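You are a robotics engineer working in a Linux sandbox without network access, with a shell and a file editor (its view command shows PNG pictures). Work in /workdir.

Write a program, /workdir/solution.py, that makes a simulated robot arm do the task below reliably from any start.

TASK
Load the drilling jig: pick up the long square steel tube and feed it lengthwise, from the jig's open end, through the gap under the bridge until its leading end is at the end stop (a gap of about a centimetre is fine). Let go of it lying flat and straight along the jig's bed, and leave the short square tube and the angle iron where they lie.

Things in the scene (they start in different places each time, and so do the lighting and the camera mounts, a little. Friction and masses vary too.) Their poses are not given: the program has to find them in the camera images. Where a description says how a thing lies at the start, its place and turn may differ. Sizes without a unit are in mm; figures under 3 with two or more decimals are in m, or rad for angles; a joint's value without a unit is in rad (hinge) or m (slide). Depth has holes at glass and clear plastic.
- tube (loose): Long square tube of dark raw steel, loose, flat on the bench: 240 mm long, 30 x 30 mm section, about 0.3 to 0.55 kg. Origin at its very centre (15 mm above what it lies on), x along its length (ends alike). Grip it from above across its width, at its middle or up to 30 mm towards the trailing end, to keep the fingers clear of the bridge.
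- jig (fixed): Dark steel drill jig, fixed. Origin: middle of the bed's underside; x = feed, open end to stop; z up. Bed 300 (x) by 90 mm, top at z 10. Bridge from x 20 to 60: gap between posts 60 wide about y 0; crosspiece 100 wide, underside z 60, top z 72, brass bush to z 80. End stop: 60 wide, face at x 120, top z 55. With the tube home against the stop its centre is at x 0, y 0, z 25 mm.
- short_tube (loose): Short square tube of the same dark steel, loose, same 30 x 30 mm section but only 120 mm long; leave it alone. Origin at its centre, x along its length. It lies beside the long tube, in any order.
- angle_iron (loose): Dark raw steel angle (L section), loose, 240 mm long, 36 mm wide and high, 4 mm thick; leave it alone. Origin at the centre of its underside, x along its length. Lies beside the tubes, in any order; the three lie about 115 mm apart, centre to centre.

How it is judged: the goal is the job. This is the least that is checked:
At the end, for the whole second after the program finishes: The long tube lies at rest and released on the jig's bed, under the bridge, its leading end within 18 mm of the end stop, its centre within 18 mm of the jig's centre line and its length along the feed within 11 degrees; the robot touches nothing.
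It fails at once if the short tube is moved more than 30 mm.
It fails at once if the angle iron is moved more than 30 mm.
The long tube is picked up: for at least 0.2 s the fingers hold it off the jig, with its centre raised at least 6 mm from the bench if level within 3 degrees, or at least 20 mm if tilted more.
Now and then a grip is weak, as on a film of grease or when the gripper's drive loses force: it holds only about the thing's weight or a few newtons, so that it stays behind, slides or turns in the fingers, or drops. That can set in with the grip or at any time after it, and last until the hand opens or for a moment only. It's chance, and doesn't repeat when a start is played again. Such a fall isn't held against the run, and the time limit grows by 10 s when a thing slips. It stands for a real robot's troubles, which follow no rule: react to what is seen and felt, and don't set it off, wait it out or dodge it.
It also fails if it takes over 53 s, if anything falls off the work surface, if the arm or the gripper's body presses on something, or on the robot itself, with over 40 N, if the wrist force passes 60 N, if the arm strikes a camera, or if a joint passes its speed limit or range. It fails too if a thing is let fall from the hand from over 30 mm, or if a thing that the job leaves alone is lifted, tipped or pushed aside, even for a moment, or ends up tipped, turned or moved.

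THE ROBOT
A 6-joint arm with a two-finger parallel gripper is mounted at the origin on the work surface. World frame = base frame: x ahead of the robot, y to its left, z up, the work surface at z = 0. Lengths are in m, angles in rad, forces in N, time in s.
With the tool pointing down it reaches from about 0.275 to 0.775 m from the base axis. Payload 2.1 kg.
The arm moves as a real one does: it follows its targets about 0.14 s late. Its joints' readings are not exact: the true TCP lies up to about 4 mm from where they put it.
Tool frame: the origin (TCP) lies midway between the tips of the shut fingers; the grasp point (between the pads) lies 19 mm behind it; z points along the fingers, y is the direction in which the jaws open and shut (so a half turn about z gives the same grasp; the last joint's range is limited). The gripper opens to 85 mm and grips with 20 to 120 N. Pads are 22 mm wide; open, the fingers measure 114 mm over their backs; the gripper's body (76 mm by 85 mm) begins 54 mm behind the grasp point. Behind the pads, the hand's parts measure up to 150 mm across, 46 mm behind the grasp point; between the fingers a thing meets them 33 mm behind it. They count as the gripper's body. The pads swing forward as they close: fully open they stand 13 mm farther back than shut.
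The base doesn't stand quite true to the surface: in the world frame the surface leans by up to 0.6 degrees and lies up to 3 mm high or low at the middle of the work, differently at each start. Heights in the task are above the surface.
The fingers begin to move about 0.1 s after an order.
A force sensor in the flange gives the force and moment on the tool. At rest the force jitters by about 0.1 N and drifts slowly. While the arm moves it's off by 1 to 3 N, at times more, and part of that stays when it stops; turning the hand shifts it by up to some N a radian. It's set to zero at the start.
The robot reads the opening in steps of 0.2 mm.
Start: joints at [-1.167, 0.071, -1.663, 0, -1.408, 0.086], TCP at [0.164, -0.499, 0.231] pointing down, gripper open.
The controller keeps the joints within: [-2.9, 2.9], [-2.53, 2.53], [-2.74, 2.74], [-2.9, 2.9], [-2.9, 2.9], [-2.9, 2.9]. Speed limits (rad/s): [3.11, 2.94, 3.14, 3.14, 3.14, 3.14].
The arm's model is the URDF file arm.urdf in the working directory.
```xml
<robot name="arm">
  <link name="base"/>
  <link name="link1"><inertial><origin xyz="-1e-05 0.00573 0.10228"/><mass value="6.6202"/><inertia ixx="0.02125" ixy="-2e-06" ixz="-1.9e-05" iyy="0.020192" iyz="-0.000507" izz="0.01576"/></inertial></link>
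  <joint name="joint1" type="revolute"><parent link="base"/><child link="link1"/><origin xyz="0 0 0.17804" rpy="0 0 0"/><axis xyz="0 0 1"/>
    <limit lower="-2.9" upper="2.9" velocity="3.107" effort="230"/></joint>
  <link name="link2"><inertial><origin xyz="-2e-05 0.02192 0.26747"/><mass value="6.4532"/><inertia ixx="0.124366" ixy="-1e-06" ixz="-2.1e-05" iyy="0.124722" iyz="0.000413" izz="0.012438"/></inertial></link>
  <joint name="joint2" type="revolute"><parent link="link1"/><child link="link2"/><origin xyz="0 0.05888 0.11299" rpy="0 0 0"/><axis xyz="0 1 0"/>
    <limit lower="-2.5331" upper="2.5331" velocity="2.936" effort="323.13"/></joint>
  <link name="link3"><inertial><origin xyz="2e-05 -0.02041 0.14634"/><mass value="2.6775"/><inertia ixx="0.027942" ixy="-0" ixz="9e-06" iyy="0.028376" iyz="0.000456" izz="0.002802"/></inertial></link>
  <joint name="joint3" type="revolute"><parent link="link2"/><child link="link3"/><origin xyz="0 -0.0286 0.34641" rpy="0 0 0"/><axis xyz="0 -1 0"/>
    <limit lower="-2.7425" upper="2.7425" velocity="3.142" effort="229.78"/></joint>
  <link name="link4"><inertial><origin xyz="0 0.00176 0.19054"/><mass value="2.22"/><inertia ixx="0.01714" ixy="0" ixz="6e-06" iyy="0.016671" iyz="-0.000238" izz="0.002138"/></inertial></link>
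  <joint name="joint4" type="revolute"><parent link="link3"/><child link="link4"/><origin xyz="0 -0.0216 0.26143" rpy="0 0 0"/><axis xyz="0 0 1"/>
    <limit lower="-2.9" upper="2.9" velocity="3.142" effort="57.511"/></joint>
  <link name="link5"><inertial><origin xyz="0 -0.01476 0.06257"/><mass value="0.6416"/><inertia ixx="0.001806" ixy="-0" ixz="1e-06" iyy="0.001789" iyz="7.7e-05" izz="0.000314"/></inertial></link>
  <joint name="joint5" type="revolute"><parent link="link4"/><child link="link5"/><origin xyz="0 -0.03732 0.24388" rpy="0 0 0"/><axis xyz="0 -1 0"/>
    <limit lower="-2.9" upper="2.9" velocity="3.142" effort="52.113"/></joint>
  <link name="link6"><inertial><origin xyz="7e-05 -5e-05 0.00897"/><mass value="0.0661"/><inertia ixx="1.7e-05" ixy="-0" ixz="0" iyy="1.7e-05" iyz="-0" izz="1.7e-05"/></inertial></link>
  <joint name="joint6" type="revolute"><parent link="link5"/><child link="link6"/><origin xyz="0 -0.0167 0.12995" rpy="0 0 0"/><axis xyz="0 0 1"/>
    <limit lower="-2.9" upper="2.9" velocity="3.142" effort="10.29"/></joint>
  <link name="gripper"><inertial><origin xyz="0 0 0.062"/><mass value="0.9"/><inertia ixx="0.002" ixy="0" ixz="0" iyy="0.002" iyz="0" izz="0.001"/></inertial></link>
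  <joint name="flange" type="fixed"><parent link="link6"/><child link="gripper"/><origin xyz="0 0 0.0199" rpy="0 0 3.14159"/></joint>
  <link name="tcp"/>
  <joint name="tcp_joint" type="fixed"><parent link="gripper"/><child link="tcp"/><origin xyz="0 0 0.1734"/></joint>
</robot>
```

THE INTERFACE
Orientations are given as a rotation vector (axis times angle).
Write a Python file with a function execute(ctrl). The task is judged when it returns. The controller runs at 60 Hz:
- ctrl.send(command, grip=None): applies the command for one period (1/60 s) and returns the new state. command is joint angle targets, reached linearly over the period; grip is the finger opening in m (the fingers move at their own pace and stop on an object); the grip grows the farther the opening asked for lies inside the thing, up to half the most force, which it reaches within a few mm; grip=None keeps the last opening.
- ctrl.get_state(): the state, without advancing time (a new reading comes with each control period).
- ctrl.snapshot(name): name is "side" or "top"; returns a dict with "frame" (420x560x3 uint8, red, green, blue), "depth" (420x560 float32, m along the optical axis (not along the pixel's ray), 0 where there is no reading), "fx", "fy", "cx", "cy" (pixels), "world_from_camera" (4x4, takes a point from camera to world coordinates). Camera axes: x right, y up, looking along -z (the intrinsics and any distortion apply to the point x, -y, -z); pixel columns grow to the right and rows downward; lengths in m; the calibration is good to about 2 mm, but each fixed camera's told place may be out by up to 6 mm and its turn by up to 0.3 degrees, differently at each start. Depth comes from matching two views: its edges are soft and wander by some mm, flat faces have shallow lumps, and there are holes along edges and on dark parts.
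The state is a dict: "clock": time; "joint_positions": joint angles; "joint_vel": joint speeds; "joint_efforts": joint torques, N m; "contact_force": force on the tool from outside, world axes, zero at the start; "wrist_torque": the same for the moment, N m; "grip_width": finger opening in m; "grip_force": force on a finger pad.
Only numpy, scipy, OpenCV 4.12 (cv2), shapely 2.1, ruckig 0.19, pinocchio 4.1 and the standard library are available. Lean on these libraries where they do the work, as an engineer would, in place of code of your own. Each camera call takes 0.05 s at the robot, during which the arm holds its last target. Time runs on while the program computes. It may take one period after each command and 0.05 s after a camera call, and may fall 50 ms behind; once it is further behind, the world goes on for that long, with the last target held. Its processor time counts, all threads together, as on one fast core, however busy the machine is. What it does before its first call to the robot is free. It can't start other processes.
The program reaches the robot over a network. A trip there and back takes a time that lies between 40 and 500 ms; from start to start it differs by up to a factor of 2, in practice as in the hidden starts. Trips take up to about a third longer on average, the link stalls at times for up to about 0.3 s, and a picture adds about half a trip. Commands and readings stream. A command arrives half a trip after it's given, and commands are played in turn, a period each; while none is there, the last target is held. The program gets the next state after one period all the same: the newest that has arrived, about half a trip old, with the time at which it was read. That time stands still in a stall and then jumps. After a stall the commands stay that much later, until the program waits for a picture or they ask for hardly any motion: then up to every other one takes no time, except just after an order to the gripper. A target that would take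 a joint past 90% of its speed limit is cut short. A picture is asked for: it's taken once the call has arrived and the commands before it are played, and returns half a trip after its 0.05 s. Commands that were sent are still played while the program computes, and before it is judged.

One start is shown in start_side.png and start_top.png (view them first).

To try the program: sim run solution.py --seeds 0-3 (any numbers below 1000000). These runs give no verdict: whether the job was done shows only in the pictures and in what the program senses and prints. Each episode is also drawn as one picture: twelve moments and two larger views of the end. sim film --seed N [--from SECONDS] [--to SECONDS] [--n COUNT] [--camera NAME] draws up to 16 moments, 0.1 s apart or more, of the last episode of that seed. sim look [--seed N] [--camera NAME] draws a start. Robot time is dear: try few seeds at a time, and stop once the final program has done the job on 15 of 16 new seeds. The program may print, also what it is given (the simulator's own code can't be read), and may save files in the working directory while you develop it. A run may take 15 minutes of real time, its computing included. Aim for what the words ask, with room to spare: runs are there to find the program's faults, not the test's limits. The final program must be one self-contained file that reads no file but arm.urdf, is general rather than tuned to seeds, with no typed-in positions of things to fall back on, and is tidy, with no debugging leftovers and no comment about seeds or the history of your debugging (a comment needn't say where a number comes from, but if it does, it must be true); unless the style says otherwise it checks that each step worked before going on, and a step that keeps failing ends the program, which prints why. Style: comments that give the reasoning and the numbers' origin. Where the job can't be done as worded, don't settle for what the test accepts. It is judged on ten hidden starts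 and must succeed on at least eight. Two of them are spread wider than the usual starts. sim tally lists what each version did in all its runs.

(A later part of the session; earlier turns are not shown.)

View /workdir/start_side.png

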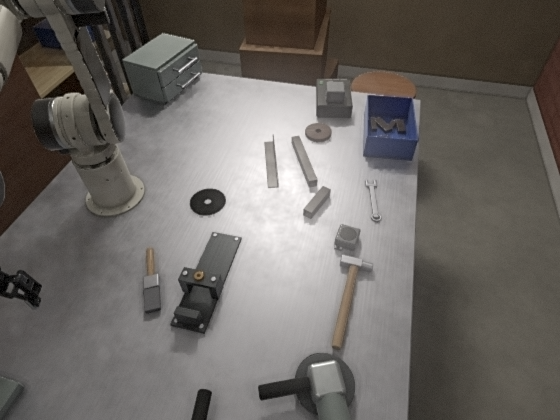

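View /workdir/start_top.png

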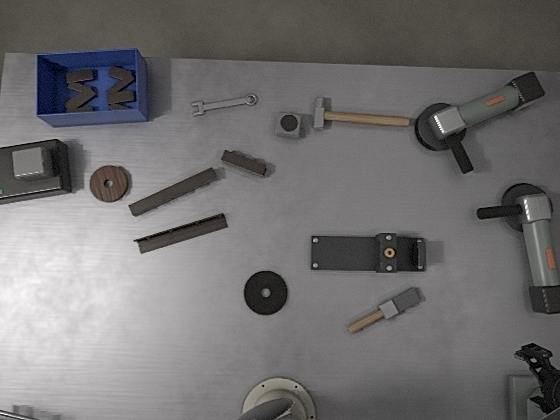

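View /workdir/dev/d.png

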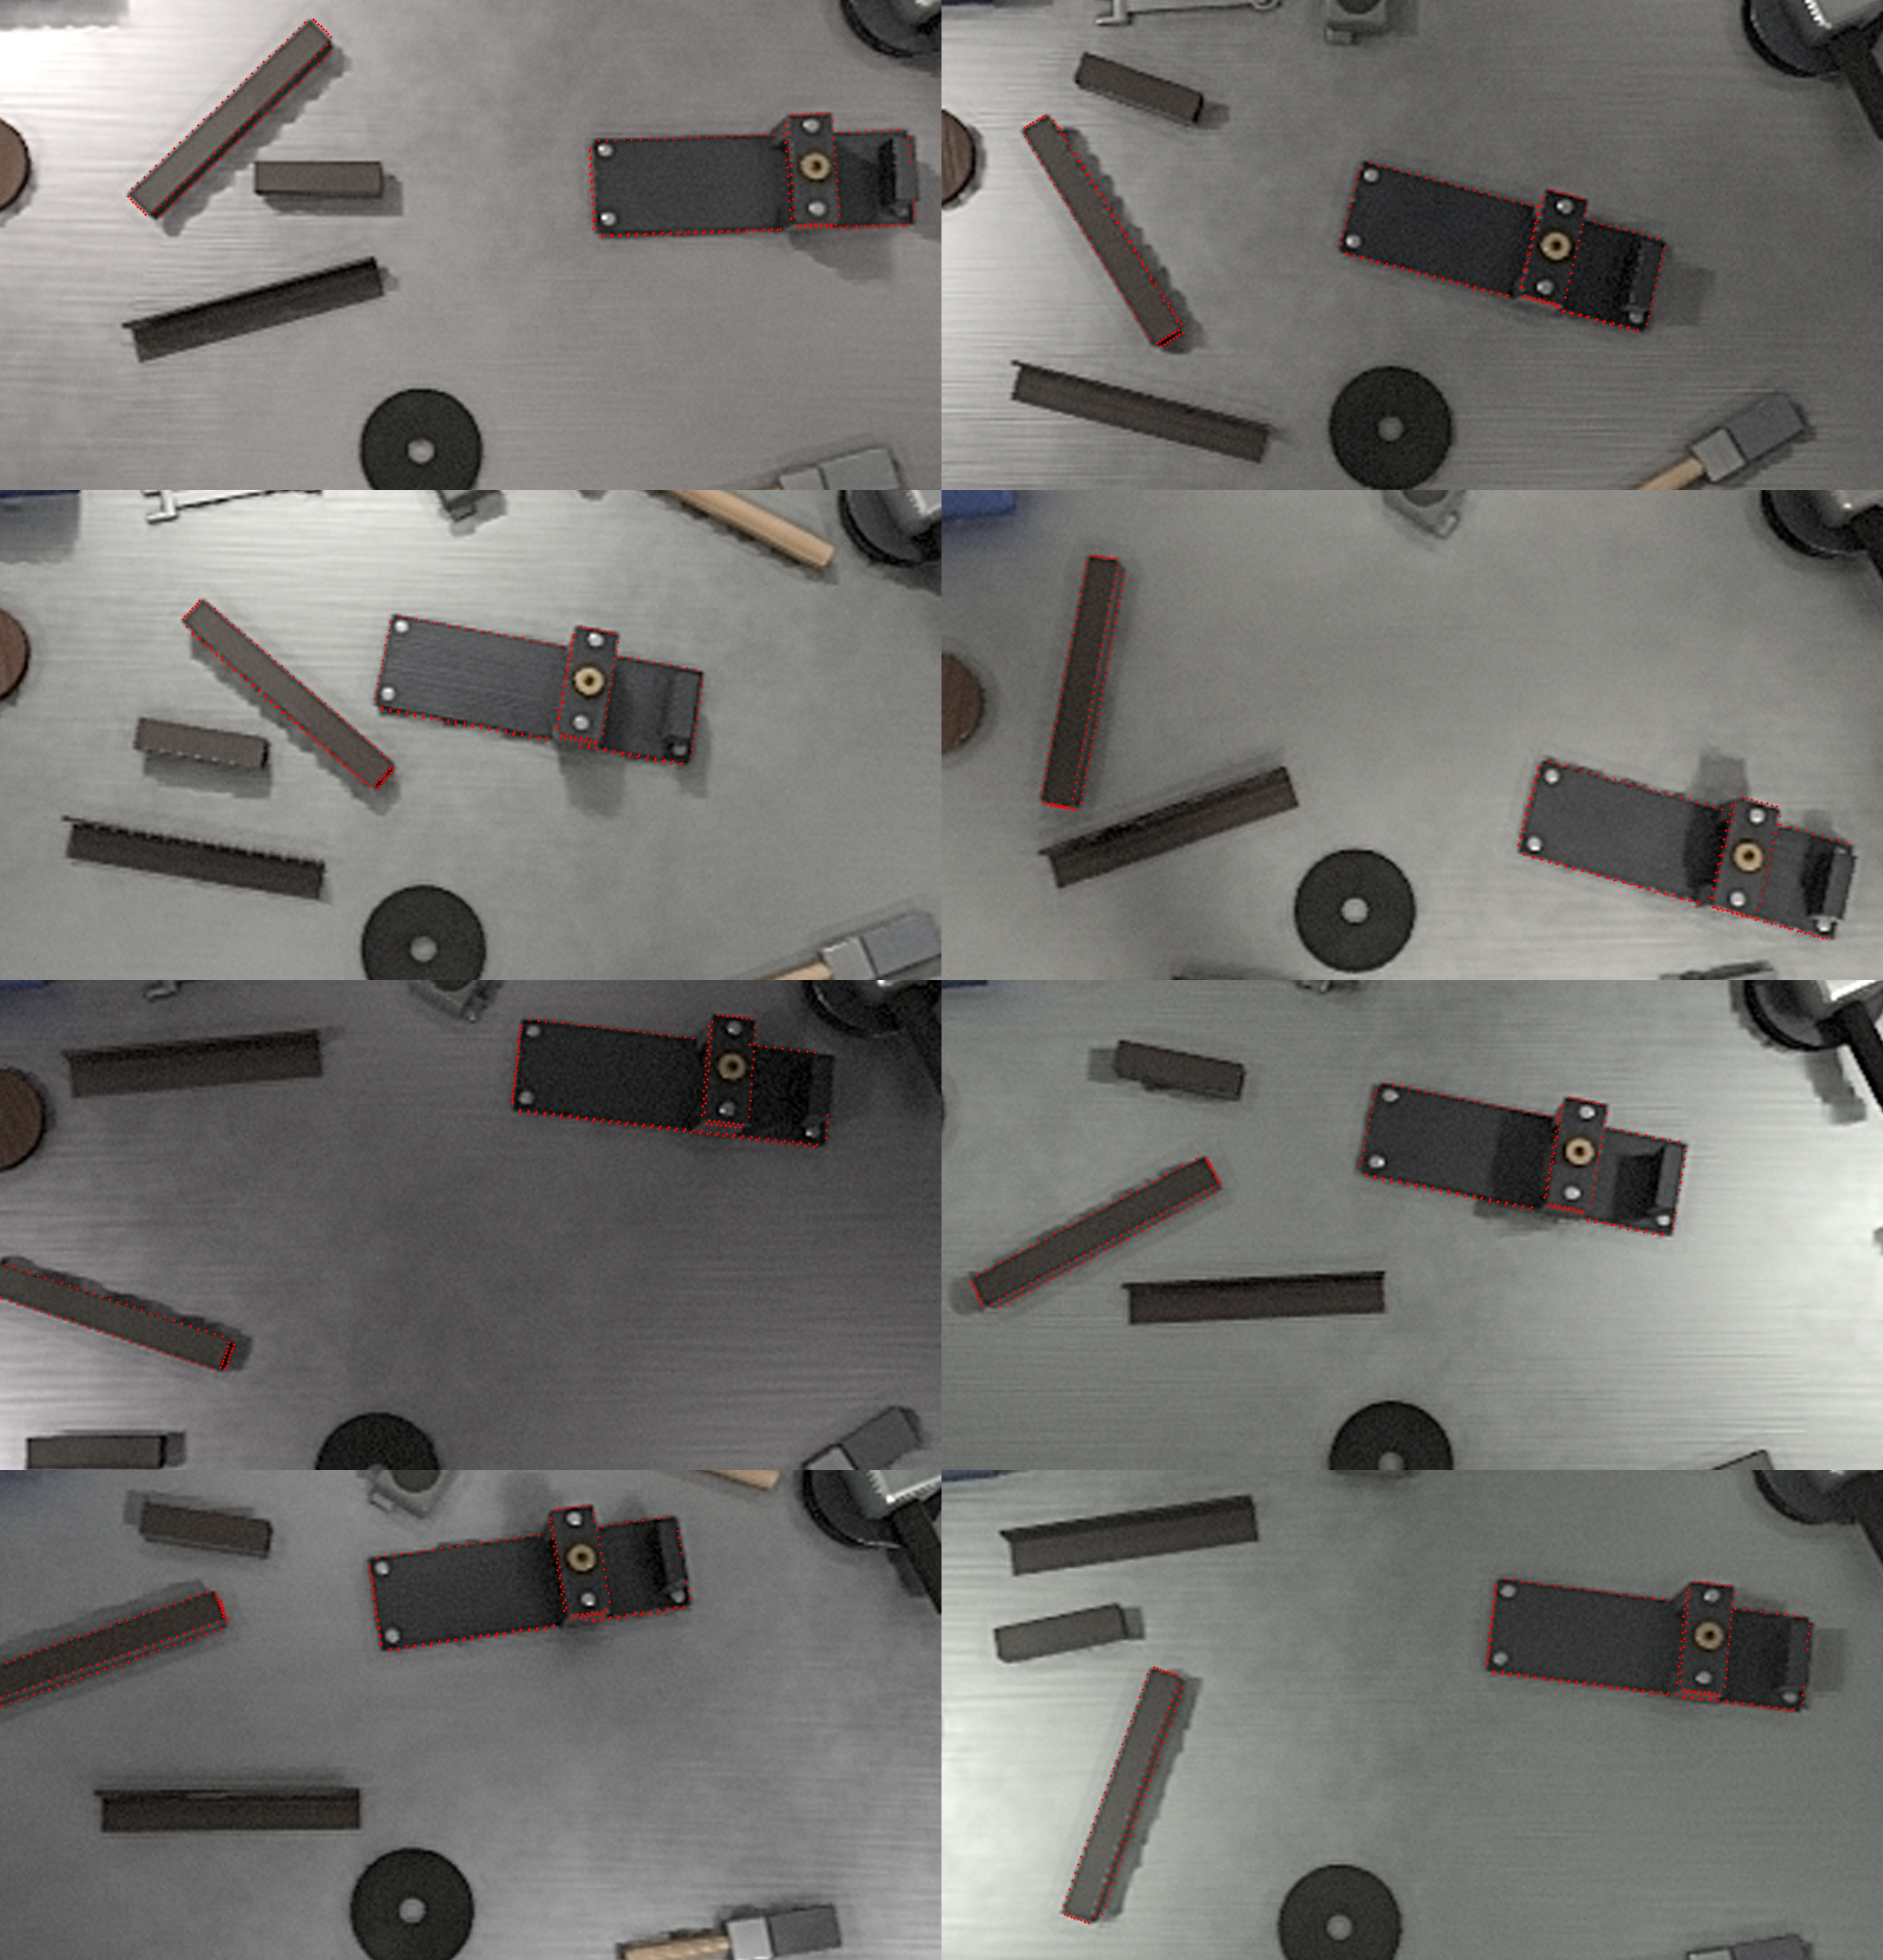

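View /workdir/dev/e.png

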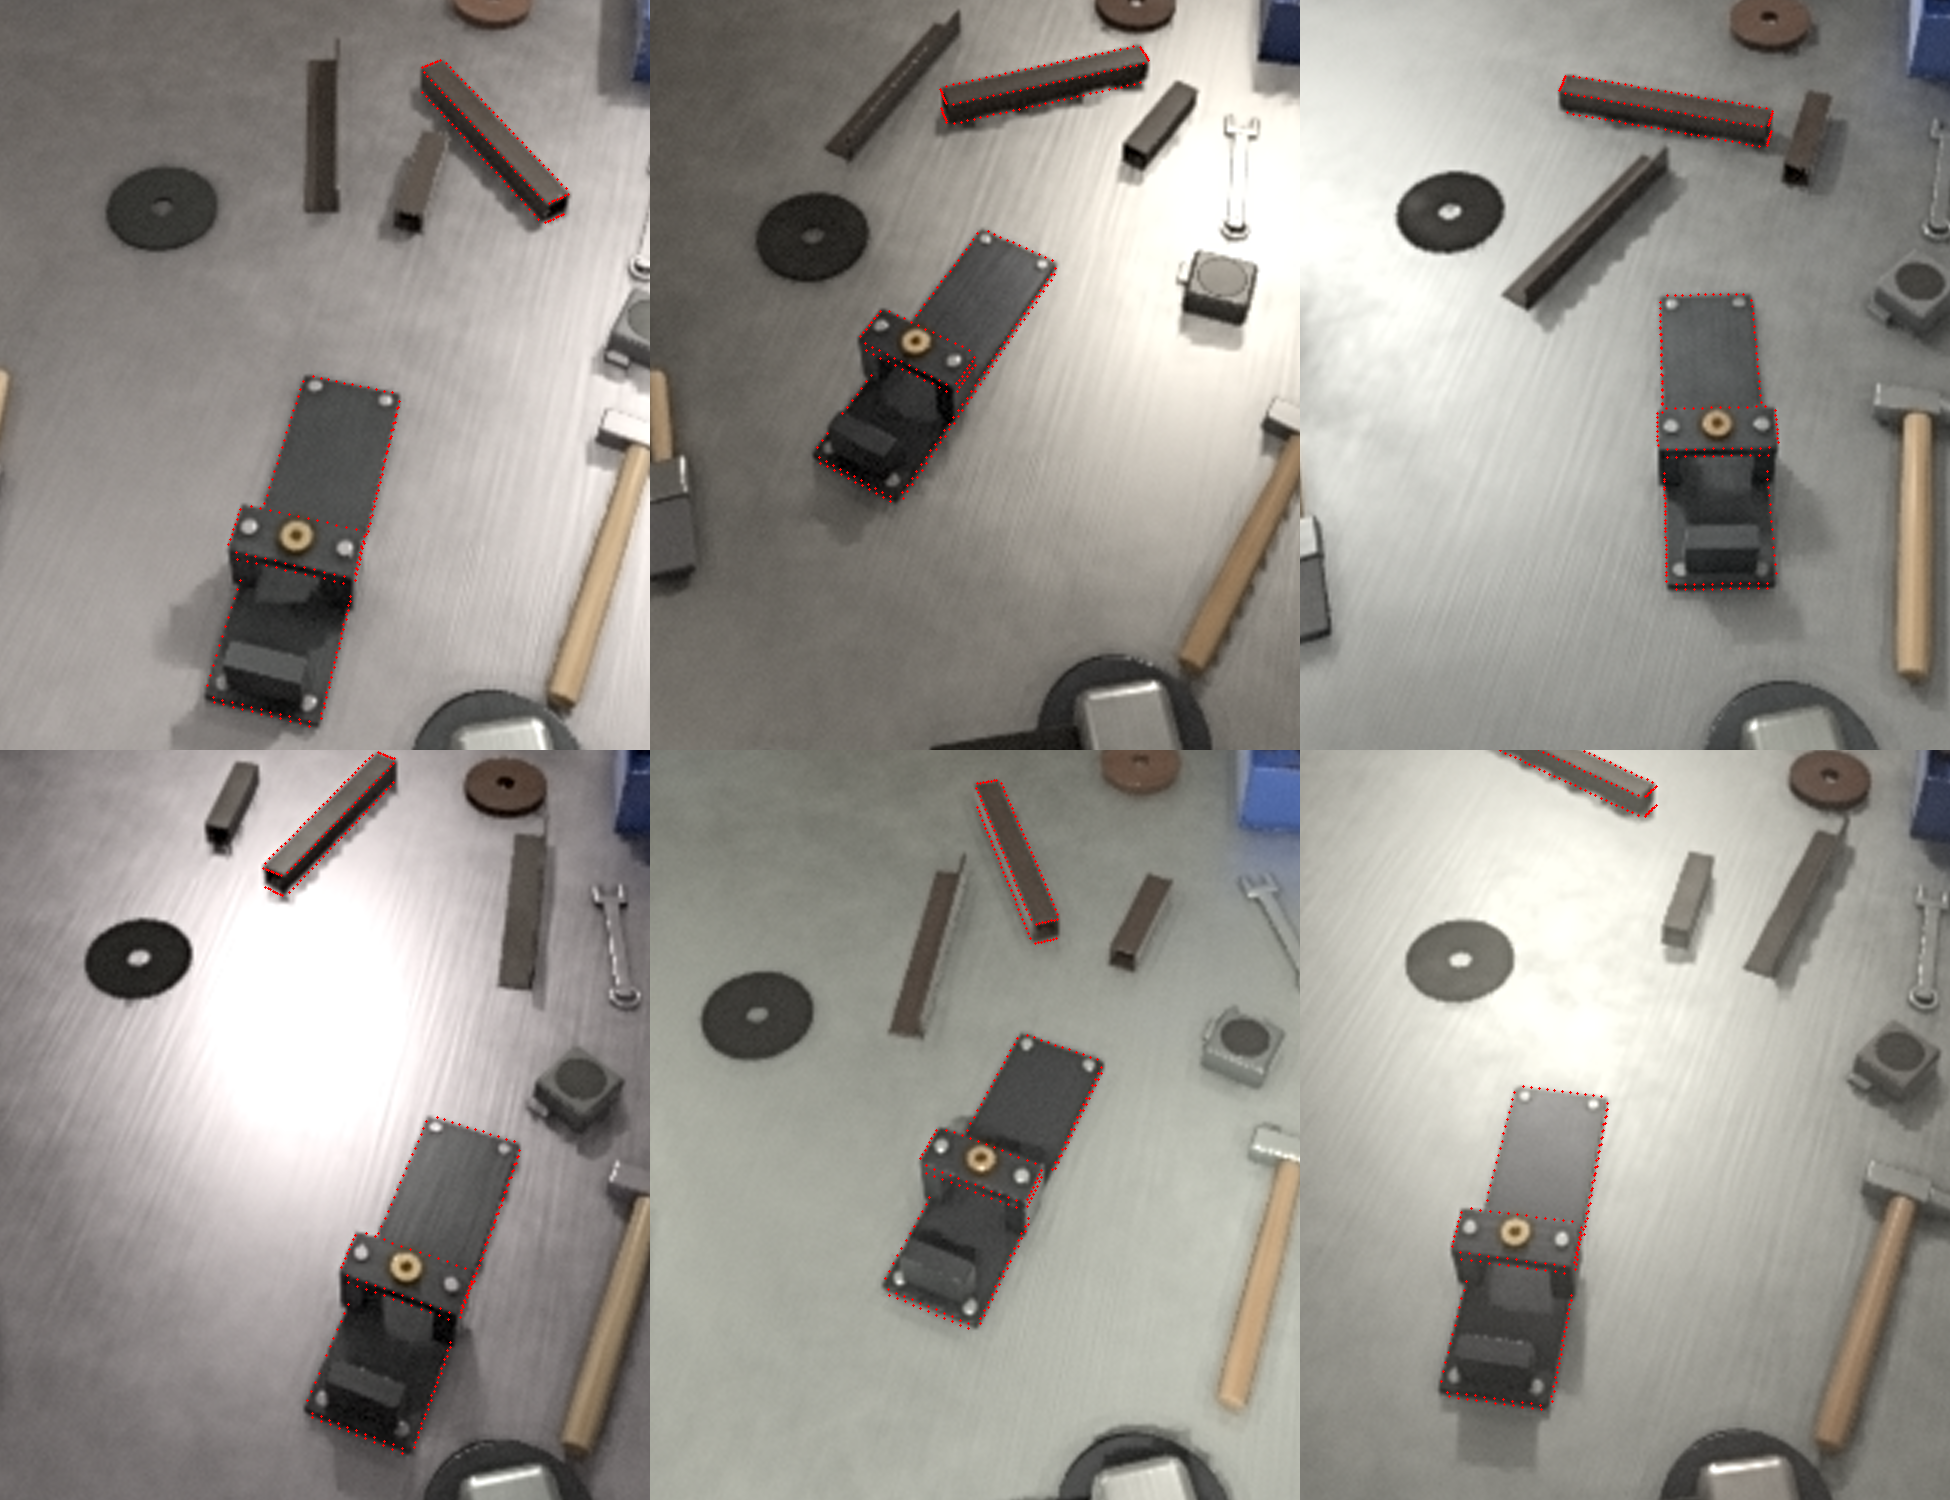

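```bash
cd /workdir; cat > dev/motion.py <<'E'


# ======================================================================
# Arm
# ======================================================================
class Arm:
    """Streams smooth motions. A hand pose puts the TCP at (x, y, z) in the bench frame,
    pointing down the frame's z axis, with the jaws closing along its y axis."""

    def __init__(self, ctrl):
        self.ctrl = ctrl
        self.model = pin.buildModelFromUrdf("arm.urdf")
        self.data = self.model.createData()
        self.tcp = self.model.getFrameId("tcp")
        self.state = ctrl.get_state()
        self.q = np.array(self.state["joint_positions"])
        self.q_park = self.q.copy()  # the start posture hides nothing from either camera
        self.base_from_bench = np.eye(4)
        self.tool = TOOLS[0]
        self.pose = None

    def solve(self, pose, q, tool):
        """Joint angles for a hand pose by Newton steps from q, or None if out of reach."""
        goal = pin.SE3(self.base_from_bench @ frame(pose) @ tool)
        for _ in range(40):
            pin.framesForwardKinematics(self.model, self.data, q)
            error = pin.log6(self.data.oMf[self.tcp].actInv(goal)).vector
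            if np.linalg.norm(error) < 1e-5:
                return q
            J = pin.computeFrameJacobian(self.model, self.data, q, self.tcp)
            step = J.T @ np.linalg.solve(J @ J.T + 1e-5 * np.eye(6), error)
            q = q + step / max(1.0, abs(step).max() / 0.4)
        return None

    def joint_path(self, poses, tool, q=None):
        """Joint angles along a list of poses, or None if any is out of reach or range."""
        if q is None:  # the park posture swung round to face the first pose
            q = self.q_park.copy()
            q[0] = np.arctan2(poses[0][1], poses[0][0])
            pin.framesForwardKinematics(self.model, self.data, q)
            turn = self.data.oMf[self.tcp].rotation.T @ (frame(poses[0]) @ tool)[:3, :3]
            q[5] = wrap(q[5] + np.arctan2(turn[1, 0], turn[0, 0]))
        path = []
        for pose in poses:
            q = self.solve(pose, q, tool)
            if q is None or np.any(abs(q) > self.model.upperPositionLimit - 0.05):
                return None
            path.append(q)
        return np.array(path)

    def step(self, grip=None):
        self.state = self.ctrl.send(self.q, grip)

    def wait(self, done, timeout):
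        for _ in range(int(timeout / DT)):
            self.step()
            if done():
                return True
        return False

    def settle(self):
        """Readings arrive late, so only they can tell that the arm has played all its commands."""
        self.wait(lambda: abs(self.state["joint_positions"] - self.q).max() < 0.002
                  and abs(self.state["joint_vel"]).max() < 0.015, 1.5)

    def run(self, start, goal, speed, accel, joints_at, stop=None):
        """Plays a jerk-limited move. Brakes and returns False as soon as stop() is true."""
        n = len(start)
        otg, now, out = ruckig.Ruckig(n, DT), ruckig.InputParameter(n), ruckig.OutputParameter(n)
        now.current_position, now.target_position = list(start), list(goal)
        now.max_velocity, now.max_acceleration, now.max_jerk = [speed] * n, [accel] * n, [8 * accel] * n
        now.synchronization = ruckig.Synchronization.Phase
        stopped, result = False, ruckig.Result.Working
        while result == ruckig.Result.Working:
            result = otg.update(now, out)
            out.pass_to_input(now)
            self.q = joints_at(np.array(out.new_position))
            self.step()
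            if stop and not stopped and stop():
                stopped, result = True, ruckig.Result.Working
                now.control_interface = ruckig.ControlInterface.Velocity
                now.max_acceleration, now.max_jerk = [3 * accel] * n, [60 * accel] * n
        return not stopped

    def swing(self, q):
        """Joint move through free space, at about 60 % of the joints' speed limits."""
        self.run(self.q, q, 1.8, 4.0, lambda q: q)

    def follow(self, poses, speed, stop=None):
        """Moves the hand from where it is through evenly spaced poses, at up to `speed` m/s."""
        poses = np.vstack([self.pose, poses])
        joints = self.joint_path(dense(poses), self.tool, self.q)
        if joints is None:
            raise Failure("a move leaves the arm's reach")
        s = np.linspace(0, 1, len(joints))
        pose_at, joints_at = CubicSpline(s, dense(poses)), CubicSpline(s, joints)
        # Turning is counted as travel at a 0.18 m radius, so that it sets the pace when it dominates.
        length = max(np.linalg.norm(pose_at(s, 1) * [1, 1, 1, 0.18, 0.18], axis=1).max(), 1e-4)

        def advance(travel):
            self.pose = pose_at(travel[0] / length)
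            return joints_at(travel[0] / length)

        return self.run([0.0], [length], speed, 0.7, advance, stop)

    def set_jaws(self, opening):
        """Orders an opening and waits until the fingers have reached it or stopped on something."""
        self.step(opening)
        return self.wait(lambda: abs(self.state["grip_width"] - opening) < 0.002
                         or (opening < TUBE_W and self.state["grip_force"] > 40), 2.0)

    def force(self):
        return np.array(self.state["contact_force"])


def dense(poses, count=25):
    return CubicSpline(np.linspace(0, 1, len(poses)), poses)(np.linspace(0, 1, count))
E
cat > dev/head.py <<'E'
import pinocchio as pin, ruckig
from scipy.interpolate import CubicSpline
DT=1/60
TOOLS=(np.diag([1.,-1,-1,1]),np.diag([-1.,1,-1,1]))
E
cat > dev/log.py <<'E'


import pickle as _pk
class _Log:
    def __init__(s,c): s.c=c; s.states=[]; s.shots=[]; s.marks=[]
    def get_state(s): return s.c.get_state()
    def send(s,q,grip=None):
        r=s.c.send(q,grip); s.states.append((np.array(q),grip,r)); return r
    def snapshot(s,n):
        r=s.c.snapshot(n); s.shots.append((n,len(s.states),r)); return r
_ex=execute
_pr=print
def print(*a):
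    _L.marks.append((len(_L.states),a)); _pr('[%.1f]'%_L.c.get_state()['clock'],*a)
def execute(c):
    global _L
    _L=_Log(c)
    try: _ex(_L)
    finally:
        f='dev/log_%d.pkl'%int(abs(_L.shots[0][2]['world_from_camera'][0,3])*1e6)
        _pk.dump((_L.states,_L.shots,_L.marks),open(f,'wb')); _pr(f)
E
cat > dev/exp.py <<'E'

def execute(ctrl):
    arm=Arm(ctrl)
    V=[View(ctrl.snapshot(n)) for n in('top','side')];pl=[v.bench_plane() for v in V]
    for v,p in zip(V,pl): v.place(np.linalg.inv(plane_frame(p)))
    top,side=V; jig=find_jig(top)
    tube=TUBE.fit_edges([top],TUBE.fit_depth([top],tube_candidates(top,jig)[0],(.02,.01,0,.08,0)))
    js=JIG.fit_edges([side],JIG.fit_depth([side],jig,(.025,.025,0,.02,0)))
    d=(js-jig)/2; P=(pl[0]+pl[1])/2; P[2]*=.3
    arm.base_from_bench=plane_frame(P)@shift(d[0],d[1])
    print(tube,jig,d,P)
    if abs(wrap(tube[3]-jig[3]))>np.pi/2: tube[3]+=np.pi
    tube[3]=jig[3]+wrap(tube[3]-jig[3])
    G=shift(-.015,0,-.004); g=pose_of(frame(tube)@G); g[3]=tube[3]; up=np.array([0,0,1.,0,0])
    def J(x,z):
        p=pose_of(frame(jig)@shift(x-.12,0,z+.015)@G);p[3]=jig[3];return p
    for t in TOOLS:
        Q=arm.joint_path(dense([g+.13*up,J(-.04,.055)]),t)
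        if Q is not None: break
    arm.tool=t; arm.step(.06); arm.swing(Q[0]); arm.pose=g+.13*up
    print('descend');arm.follow([g],.15);arm.settle();print('close');arm.set_jaws(.015);arm.wait(lambda:0,.3)
    print('lift');arm.follow([g+.055*up],.15);arm.settle();print('look');ctrl.snapshot('top');ctrl.snapshot('side')
    print('carry');arm.follow([J(-.04,.055)],.25);print('lower');arm.follow([J(-.04,.02)],.1);arm.settle()
    print('look');ctrl.snapshot('top');ctrl.snapshot('side')
    print('feed');arm.follow([J(.1,.02)],.1);arm.settle();ctrl.snapshot('top');ctrl.snapshot('side');f=arm.force()
    print('down');arm.follow([J(.1,.002)],.005,lambda:arm.force()[2]-f[2]>6);print('stop',arm.pose);arm.wait(lambda:0,.6)
    print('open');arm.set_jaws(.06);print('up');arm.follow([arm.pose+.13*up],.2);arm.swing(arm.q_park);arm.settle();ctrl.snapshot('top');ctrl.snapshot('side')
E
cat dev/head.py dev/percep.py dev/motion.py dev/exp.py dev/log.py > dev/t.py; sim run dev/t.py --seeds 2,6 2>&1 || sim run dev/t.py --seeds 2
```

```text
seed 2: stopped at 0.00 s: the program stopped with an error, or used up its computing time (0.0 s)
  peaks (forces smoothed over 0.04 s; joint_speed as a share of its limit): {'wrist_N': 0.0, 'joint_speed': 0.0}
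  printed:
    Traceback (most recent call last):
      File "/workdir/dev/t.py", line 4, in <module>
        TOOLS=(np.diag([1.,-1,-1,1]),np.diag([-1.,1,-1,1]))
               ^^
    NameError: name 'np' is not defined
seed 6: stopped at 0.00 s: the program stopped with an error, or used up its computing time (0.0 s)
  peaks (forces smoothed over 0.04 s; joint_speed as a share of its limit): {'wrist_N': 0.0, 'joint_speed': 0.0}
  printed:
    Traceback (most recent call last):
      File "/workdir/dev/t.py", line 4, in <module>
        TOOLS=(np.diag([1.,-1,-1,1]),np.diag([-1.,1,-1,1]))
               ^^
    NameError: name 'np' is not defined
2 run
```

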